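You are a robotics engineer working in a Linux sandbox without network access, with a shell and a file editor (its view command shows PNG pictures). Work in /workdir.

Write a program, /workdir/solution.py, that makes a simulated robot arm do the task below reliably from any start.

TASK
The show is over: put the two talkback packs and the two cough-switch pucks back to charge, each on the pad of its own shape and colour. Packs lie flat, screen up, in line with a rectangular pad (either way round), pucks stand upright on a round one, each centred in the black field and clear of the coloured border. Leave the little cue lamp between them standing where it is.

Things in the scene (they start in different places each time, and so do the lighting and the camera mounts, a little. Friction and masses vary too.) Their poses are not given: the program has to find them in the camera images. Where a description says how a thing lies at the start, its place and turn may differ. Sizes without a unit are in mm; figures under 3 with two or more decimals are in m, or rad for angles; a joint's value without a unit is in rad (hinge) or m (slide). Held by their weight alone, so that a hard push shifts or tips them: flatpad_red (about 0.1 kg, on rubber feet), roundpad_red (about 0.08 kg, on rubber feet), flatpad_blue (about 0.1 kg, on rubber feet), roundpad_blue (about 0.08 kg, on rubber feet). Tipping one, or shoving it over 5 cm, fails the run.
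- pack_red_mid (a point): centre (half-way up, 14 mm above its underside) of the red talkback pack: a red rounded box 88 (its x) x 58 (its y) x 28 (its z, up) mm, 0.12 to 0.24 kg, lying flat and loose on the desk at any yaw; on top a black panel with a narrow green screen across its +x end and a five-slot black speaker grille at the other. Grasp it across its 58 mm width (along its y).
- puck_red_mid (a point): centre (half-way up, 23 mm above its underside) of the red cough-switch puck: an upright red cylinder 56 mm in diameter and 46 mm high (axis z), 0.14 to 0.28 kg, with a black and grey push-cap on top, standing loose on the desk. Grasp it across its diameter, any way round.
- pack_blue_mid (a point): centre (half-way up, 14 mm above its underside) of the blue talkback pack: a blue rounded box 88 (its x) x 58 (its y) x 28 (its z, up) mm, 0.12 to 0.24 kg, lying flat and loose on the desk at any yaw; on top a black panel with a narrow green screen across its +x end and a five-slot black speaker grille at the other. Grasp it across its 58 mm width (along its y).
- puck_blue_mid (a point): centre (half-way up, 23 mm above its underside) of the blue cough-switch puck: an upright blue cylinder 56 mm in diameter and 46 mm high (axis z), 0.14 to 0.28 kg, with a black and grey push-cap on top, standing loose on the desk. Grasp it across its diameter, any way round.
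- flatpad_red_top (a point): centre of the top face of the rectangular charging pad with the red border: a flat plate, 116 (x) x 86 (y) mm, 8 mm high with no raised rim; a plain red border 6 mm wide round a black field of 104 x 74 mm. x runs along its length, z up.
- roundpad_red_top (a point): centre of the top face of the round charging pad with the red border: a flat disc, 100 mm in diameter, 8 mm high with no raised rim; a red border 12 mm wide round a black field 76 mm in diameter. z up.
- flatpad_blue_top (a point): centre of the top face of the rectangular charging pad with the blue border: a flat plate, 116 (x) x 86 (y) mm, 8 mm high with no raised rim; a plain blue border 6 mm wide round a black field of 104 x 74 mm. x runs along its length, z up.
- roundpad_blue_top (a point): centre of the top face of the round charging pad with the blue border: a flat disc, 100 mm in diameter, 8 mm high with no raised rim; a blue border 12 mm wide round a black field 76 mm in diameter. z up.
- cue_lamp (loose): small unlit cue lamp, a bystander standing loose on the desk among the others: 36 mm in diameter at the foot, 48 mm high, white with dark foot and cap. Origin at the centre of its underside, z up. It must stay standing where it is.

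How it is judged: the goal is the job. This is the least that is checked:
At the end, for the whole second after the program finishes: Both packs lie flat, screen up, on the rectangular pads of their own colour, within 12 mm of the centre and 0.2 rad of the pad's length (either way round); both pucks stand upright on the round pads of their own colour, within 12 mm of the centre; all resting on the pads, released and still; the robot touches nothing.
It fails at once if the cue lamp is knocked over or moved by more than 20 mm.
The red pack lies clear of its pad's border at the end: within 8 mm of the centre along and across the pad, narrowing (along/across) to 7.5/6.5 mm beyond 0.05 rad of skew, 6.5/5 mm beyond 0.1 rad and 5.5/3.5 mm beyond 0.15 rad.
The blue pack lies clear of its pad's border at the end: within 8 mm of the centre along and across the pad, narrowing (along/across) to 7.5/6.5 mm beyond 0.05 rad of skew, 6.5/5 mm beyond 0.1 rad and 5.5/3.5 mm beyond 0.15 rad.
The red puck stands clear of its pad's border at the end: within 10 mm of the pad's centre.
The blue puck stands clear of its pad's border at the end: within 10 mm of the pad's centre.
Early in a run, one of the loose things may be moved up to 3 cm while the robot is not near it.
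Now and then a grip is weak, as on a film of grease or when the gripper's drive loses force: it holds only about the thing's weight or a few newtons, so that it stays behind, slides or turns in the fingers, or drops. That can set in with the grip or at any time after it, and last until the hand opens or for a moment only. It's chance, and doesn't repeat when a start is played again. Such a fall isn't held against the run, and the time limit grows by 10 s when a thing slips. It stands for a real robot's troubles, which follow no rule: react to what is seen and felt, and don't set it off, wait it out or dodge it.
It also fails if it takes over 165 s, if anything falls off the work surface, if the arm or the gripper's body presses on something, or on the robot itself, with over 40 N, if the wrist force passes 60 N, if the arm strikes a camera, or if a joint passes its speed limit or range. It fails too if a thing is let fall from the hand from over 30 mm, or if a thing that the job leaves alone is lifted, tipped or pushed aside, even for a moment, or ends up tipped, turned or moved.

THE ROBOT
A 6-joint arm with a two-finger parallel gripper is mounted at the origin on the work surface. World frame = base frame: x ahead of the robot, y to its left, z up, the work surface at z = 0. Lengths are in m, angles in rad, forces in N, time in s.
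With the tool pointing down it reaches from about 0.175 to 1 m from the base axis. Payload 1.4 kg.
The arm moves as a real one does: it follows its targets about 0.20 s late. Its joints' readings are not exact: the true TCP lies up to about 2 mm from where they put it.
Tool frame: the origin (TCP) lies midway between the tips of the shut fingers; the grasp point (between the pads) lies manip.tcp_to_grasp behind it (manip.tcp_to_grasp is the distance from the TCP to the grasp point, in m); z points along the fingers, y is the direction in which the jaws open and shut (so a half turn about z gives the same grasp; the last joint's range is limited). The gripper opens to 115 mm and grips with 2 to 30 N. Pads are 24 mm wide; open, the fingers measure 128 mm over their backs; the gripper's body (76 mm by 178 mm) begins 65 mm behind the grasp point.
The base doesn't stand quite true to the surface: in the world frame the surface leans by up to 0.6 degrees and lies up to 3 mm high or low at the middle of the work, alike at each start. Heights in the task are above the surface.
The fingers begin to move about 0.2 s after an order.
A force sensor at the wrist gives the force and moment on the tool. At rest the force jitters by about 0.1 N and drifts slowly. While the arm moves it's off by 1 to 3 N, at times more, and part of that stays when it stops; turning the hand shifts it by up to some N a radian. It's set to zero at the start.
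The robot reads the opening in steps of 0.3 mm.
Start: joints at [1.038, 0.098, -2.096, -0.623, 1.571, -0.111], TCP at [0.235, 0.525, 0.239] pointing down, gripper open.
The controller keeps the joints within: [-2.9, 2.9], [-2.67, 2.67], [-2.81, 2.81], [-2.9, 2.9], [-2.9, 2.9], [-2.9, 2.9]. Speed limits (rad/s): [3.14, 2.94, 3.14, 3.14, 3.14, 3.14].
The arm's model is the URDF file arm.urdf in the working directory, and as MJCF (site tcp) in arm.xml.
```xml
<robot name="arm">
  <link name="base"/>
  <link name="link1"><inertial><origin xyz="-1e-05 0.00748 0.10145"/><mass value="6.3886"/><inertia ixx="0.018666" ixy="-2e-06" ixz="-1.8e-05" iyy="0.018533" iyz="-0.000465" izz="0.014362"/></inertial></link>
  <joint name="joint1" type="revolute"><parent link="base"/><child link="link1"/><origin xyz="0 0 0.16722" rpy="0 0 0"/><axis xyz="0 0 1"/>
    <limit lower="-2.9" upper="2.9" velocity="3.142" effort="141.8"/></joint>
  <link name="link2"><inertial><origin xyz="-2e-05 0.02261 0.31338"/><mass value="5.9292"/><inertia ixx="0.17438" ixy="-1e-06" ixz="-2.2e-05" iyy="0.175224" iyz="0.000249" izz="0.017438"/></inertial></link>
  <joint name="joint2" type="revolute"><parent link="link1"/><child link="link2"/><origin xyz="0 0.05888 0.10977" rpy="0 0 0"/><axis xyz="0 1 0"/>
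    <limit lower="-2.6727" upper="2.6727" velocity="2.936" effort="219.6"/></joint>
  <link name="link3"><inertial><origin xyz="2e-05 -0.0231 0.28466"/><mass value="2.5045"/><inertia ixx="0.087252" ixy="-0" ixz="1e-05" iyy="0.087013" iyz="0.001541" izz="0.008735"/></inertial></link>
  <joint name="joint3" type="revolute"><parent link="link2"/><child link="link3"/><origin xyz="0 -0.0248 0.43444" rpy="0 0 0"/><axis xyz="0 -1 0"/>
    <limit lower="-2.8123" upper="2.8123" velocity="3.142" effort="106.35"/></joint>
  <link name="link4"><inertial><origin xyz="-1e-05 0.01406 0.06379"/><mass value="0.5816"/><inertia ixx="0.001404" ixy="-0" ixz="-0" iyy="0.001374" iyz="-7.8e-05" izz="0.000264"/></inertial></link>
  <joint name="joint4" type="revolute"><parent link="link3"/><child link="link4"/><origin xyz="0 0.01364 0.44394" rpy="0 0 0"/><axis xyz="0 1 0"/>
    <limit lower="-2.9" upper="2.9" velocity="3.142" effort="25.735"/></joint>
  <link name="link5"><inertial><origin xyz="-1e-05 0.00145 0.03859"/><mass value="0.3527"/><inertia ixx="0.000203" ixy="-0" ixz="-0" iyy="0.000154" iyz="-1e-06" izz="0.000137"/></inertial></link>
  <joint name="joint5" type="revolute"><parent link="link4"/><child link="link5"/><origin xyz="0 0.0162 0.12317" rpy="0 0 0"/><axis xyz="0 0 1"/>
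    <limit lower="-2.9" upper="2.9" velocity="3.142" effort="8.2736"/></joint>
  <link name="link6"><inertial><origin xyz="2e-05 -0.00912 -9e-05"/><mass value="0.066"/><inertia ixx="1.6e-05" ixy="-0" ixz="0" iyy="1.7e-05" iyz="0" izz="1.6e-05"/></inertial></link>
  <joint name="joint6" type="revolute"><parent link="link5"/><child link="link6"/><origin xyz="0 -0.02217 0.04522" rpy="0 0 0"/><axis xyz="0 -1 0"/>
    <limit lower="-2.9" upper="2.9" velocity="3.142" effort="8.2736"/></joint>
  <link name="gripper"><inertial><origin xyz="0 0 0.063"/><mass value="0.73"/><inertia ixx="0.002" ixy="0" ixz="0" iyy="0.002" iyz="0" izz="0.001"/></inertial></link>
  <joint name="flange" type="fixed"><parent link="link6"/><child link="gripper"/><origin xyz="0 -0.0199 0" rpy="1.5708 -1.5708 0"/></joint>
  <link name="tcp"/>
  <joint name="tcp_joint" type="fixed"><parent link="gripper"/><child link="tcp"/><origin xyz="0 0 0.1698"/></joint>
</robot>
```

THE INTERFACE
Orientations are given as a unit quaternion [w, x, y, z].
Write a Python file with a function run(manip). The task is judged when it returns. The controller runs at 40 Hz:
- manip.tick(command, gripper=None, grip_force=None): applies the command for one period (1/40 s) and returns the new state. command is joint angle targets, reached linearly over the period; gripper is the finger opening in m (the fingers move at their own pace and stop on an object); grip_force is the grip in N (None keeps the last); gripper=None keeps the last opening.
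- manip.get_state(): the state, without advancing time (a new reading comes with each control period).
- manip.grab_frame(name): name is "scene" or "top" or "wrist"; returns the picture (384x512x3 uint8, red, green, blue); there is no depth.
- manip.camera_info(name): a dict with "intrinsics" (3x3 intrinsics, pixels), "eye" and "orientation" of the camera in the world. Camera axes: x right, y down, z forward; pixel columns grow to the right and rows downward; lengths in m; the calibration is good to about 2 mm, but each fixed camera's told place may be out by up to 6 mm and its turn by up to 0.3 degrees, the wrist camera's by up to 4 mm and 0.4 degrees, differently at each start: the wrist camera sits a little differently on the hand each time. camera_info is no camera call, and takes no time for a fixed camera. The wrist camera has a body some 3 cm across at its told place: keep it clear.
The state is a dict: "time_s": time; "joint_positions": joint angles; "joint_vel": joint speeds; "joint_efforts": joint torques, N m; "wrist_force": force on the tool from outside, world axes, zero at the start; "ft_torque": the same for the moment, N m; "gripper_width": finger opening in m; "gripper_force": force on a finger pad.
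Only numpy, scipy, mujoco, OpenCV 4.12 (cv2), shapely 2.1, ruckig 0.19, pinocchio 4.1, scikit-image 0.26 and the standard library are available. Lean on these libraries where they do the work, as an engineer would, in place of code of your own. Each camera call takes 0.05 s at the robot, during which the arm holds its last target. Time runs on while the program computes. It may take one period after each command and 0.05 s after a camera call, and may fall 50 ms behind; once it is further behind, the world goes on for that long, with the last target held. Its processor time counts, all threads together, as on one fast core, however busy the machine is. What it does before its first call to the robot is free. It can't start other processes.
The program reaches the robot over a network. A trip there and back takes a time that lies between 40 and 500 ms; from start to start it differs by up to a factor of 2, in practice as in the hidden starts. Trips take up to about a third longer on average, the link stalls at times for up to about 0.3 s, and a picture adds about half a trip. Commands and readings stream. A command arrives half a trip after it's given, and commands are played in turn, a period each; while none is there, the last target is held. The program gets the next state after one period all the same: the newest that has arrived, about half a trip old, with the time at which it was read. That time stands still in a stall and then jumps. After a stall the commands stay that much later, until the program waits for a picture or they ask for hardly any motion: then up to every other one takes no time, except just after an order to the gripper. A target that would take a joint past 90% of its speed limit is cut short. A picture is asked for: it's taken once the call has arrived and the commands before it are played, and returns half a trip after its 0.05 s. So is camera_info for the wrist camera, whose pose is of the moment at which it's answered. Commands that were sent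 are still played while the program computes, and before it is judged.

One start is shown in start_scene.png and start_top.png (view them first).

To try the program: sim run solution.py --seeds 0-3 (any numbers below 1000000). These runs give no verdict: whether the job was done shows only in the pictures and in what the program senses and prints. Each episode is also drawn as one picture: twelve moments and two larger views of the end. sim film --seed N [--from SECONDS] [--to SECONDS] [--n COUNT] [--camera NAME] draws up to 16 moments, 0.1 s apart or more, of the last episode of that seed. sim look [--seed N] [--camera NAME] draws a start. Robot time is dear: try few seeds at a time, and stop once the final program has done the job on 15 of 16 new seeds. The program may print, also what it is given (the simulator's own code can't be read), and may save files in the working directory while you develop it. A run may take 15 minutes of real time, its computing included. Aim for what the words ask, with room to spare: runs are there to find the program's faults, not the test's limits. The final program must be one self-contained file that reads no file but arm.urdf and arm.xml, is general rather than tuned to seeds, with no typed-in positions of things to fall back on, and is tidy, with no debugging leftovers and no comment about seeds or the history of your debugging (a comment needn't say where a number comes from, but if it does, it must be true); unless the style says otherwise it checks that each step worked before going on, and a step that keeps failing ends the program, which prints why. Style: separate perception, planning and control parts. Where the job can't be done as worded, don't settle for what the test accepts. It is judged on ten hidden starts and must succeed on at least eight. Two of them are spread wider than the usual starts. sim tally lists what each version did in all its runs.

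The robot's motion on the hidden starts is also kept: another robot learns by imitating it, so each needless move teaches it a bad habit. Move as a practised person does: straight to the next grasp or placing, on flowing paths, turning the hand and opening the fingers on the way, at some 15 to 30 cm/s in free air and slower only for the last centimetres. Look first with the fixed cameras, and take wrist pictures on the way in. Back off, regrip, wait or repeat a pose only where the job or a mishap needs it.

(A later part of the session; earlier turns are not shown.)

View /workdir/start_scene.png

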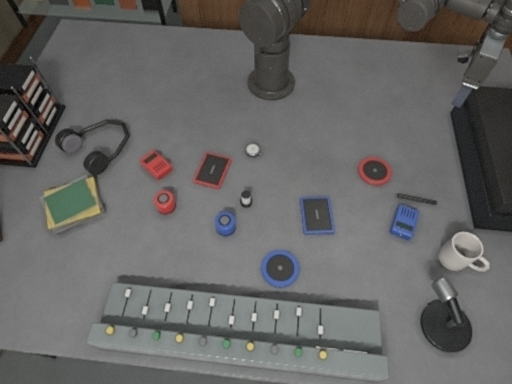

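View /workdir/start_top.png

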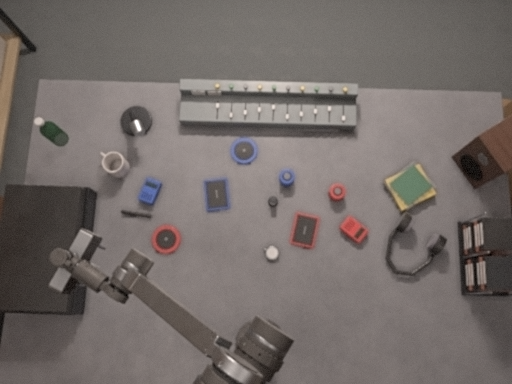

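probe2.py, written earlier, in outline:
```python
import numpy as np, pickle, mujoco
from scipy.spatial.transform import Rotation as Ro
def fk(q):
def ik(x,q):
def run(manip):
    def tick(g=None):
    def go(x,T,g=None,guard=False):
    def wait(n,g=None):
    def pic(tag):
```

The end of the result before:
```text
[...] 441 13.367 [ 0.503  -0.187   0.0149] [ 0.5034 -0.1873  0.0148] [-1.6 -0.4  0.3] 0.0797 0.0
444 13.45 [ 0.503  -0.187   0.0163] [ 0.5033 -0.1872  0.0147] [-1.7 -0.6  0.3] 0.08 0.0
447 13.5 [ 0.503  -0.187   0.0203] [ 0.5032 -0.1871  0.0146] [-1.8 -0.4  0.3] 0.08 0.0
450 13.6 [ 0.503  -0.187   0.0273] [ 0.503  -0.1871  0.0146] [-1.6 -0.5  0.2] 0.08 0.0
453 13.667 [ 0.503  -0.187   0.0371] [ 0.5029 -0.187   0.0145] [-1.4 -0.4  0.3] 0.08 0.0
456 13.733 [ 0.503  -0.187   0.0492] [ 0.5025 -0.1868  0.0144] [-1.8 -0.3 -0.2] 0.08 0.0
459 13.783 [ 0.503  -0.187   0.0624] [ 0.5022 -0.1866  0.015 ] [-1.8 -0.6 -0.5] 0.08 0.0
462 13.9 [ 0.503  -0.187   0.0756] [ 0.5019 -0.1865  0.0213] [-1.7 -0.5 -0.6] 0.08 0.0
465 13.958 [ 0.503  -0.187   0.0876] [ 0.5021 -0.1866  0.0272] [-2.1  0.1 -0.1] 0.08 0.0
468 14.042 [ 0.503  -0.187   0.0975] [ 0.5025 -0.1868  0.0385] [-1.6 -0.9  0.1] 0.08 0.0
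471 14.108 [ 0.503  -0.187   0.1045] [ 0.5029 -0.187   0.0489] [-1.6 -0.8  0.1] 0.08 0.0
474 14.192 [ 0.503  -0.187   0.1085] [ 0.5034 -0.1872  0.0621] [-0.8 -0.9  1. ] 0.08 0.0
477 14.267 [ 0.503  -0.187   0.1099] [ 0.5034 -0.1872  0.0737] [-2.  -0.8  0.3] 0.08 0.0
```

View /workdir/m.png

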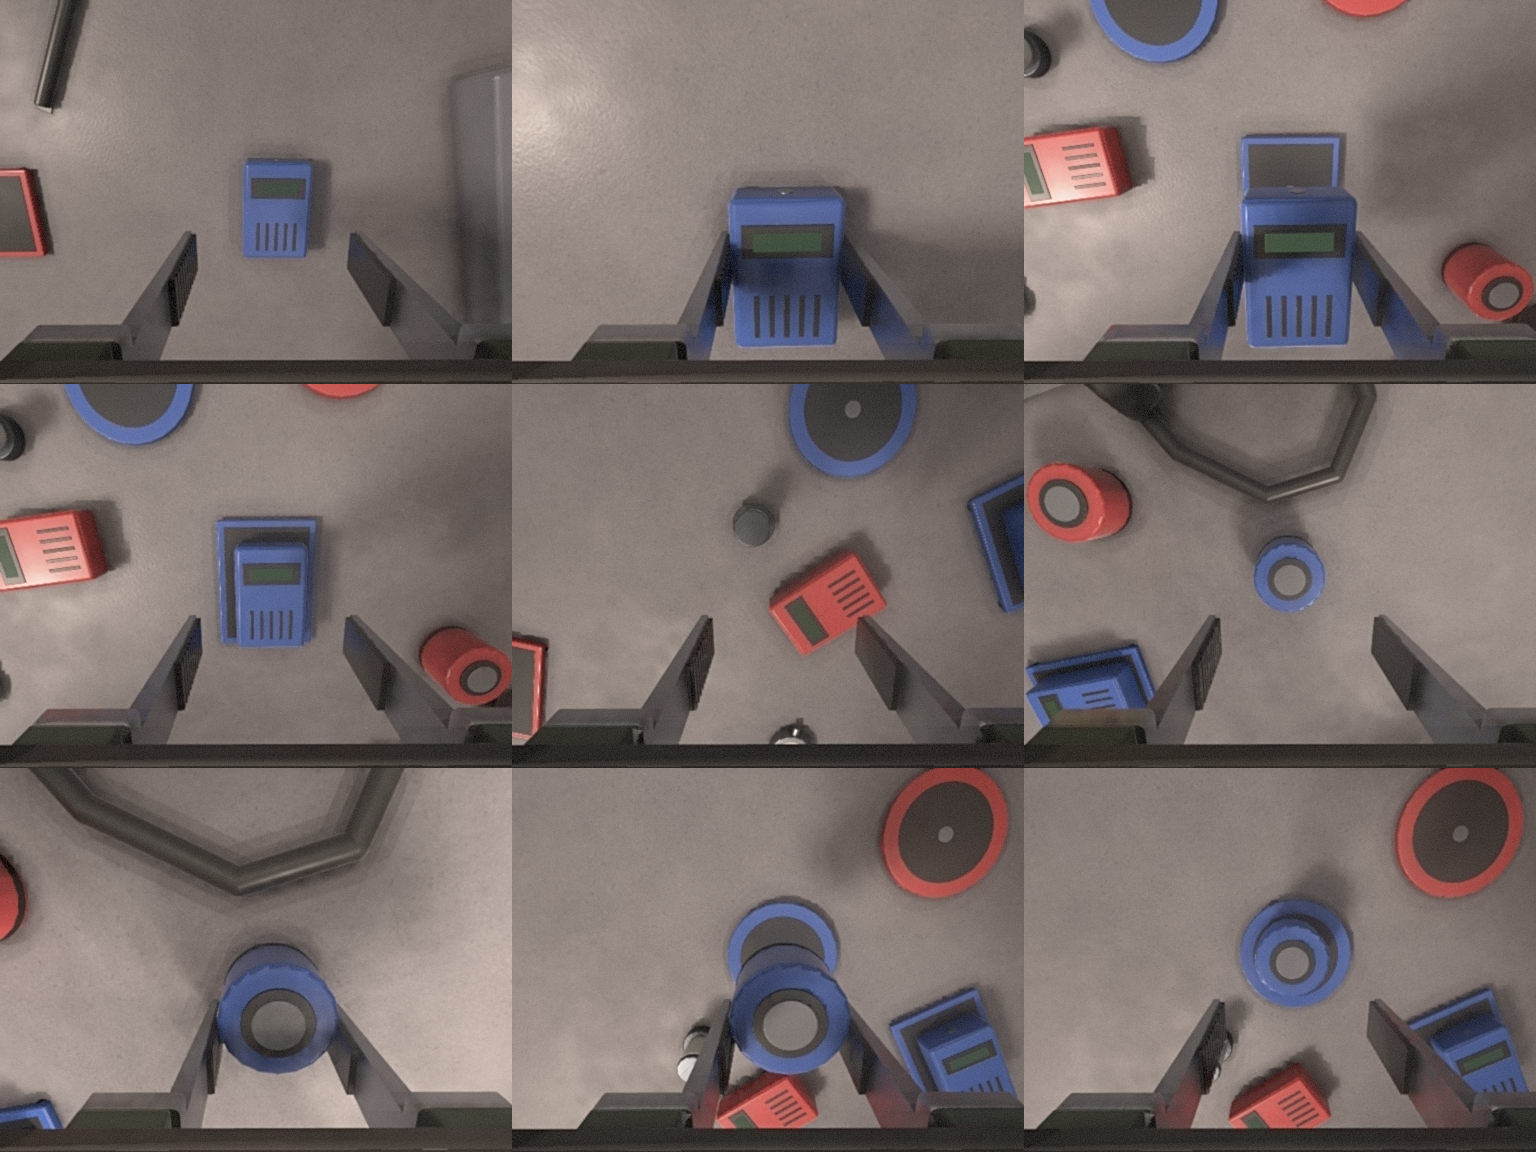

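```bash
cd /workdir; cat > t3.py <<'E'
from probe2 import *
import cv2
L,P=pickle.load(open('data/explore.pkl','rb'))
def crop(i,x,y,w=200,h=180):
    tag,a,sa,b,c,s,n=P[i];im=cv2.resize(b[y:y+h,x:x+w,::-1],None,fx=4,fy=4,interpolation=cv2.INTER_NEAREST)
    p,T=fk(s['joint_positions']);R=Ro.from_quat(c['orientation'],scalar_first=True).as_matrix();g=s['gripper_width']/2
    for sg in(-1,1):
      for X in ([[12,0,0],[-12,0,0],[-12,0,-23],[12,0,-23]],[[12,6.5,0],[12,6.5,-76.5],[12,20,-76.5]]):
        X=(np.array(X)*1e-3+[0,g,0])*[1,sg,1];u=(X@T.T+p-c['eye'])@R@c['intrinsics'].T;u=u[:,:2]/u[:,2:]
        cv2.polylines(im,[np.int32((u-[x,y]+.5)*4)],True,(0,255,255))
    return im
def s8(n,x,y):
    return cv2.resize(pickle.load(open('data/s8.pkl','rb'))[n][0][y:y+90,x:x+100,::-1],None,fx=8,fy=8,interpolation=cv2.INTER_CUBIC)
cv2.imwrite('m.png',np.vstack([np.hstack([crop(2,175,170),crop(7,175,150)]),crop(0,80,190,400),np.hstack([s8('scene',50,130),s8('top',340,170)])]))
for i in range(P[7][6]+45,P[8][6]-60,4):
    q,s,g=L[i];print(i,fk(q)[0].round(4),fk(s['joint_positions'])[0].round(4),s['wrist_force'].round(1))
E
python t3.py
```

View /workdir/m.png

```text
912 [ 0.594 -0.012  0.03 ] [ 0.5927 -0.0118  0.038 ] [-3.2 -0.1 -2.6]
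916 [ 0.594 -0.012  0.03 ] [ 0.5932 -0.0119  0.0335] [-3.1 -0.1 -2.9]
920 [ 0.594 -0.012  0.029] [ 0.5937 -0.0119  0.0316] [-2.9 -0.3 -2.6]
924 [ 0.594 -0.012  0.028] [ 0.5942 -0.012   0.0312] [-3.3 -0.1 -2.5]
928 [ 0.594 -0.012  0.027] [ 0.5944 -0.012   0.0312] [-3.2 -0.2 -2.4]
932 [ 0.594 -0.012  0.026] [ 0.5944 -0.012   0.0304] [-3.  -0.1 -2.5]
936 [ 0.594 -0.012  0.025] [ 0.5942 -0.012   0.0293] [-3.6 -0.3 -2.1]
940 [ 0.594 -0.012  0.024] [ 0.594  -0.012   0.0279] [-3.5 -0.1 -2.4]
944 [ 0.594 -0.012  0.023] [ 0.594  -0.012   0.0269] [-3.3  0.2 -2.3]
948 [ 0.594 -0.012  0.022] [ 0.594  -0.012   0.0259] [-3.1  0.  -2.4]
952 [ 0.594 -0.012  0.021] [ 0.594  -0.012   0.0249] [-2.9  0.3 -2.5]
956 [ 0.594 -0.012  0.02 ] [ 0.594 -0.012  0.024] [-3.1  0.1 -2.5]
960 [ 0.594 -0.012  0.019] [ 0.594  -0.012   0.0232] [-3.1 -0.1 -2.4]
964 [ 0.594 -0.012  0.018] [ 0.594  -0.012   0.0221] [-3.3  0.2 -2.5]
968 [ 0.594 -0.012  0.017] [ 0.5941 -0.012   0.0209] [-3.7 -0.1  0.4]
972 [ 0.594 -0.012  0.017] [ 0.5948 -0.012   0.0208] [-6.4 -0.1  6.4]
976 [ 0.594 -0.012  0.017] [ 0.5956 -0.0121  0.0207] [-8.1  0.2 10.6]
980 [ 0.594 -0.012  0.017] [ 0.5965 -0.0122  0.0207] [-9.4  0.5 14.8]
984 [ 0.594 -0.012  0.017] [ 0.597  -0.0122  0.0206] [-9.8  0.6 16.7]
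988 [ 0.594 -0.012  0.017] [ 0.5972 -0.0122  0.0206] [-9.9  0.4 17.1]
992 [ 0.594 -0.012  0.017] [ 0.5972 -0.0122  0.0206] [-10.2   0.3  17.3]
996 [ 0.594 -0.012  0.017] [ 0.5972 -0.0122  0.0206] [-10.4   0.4  17.5]
```

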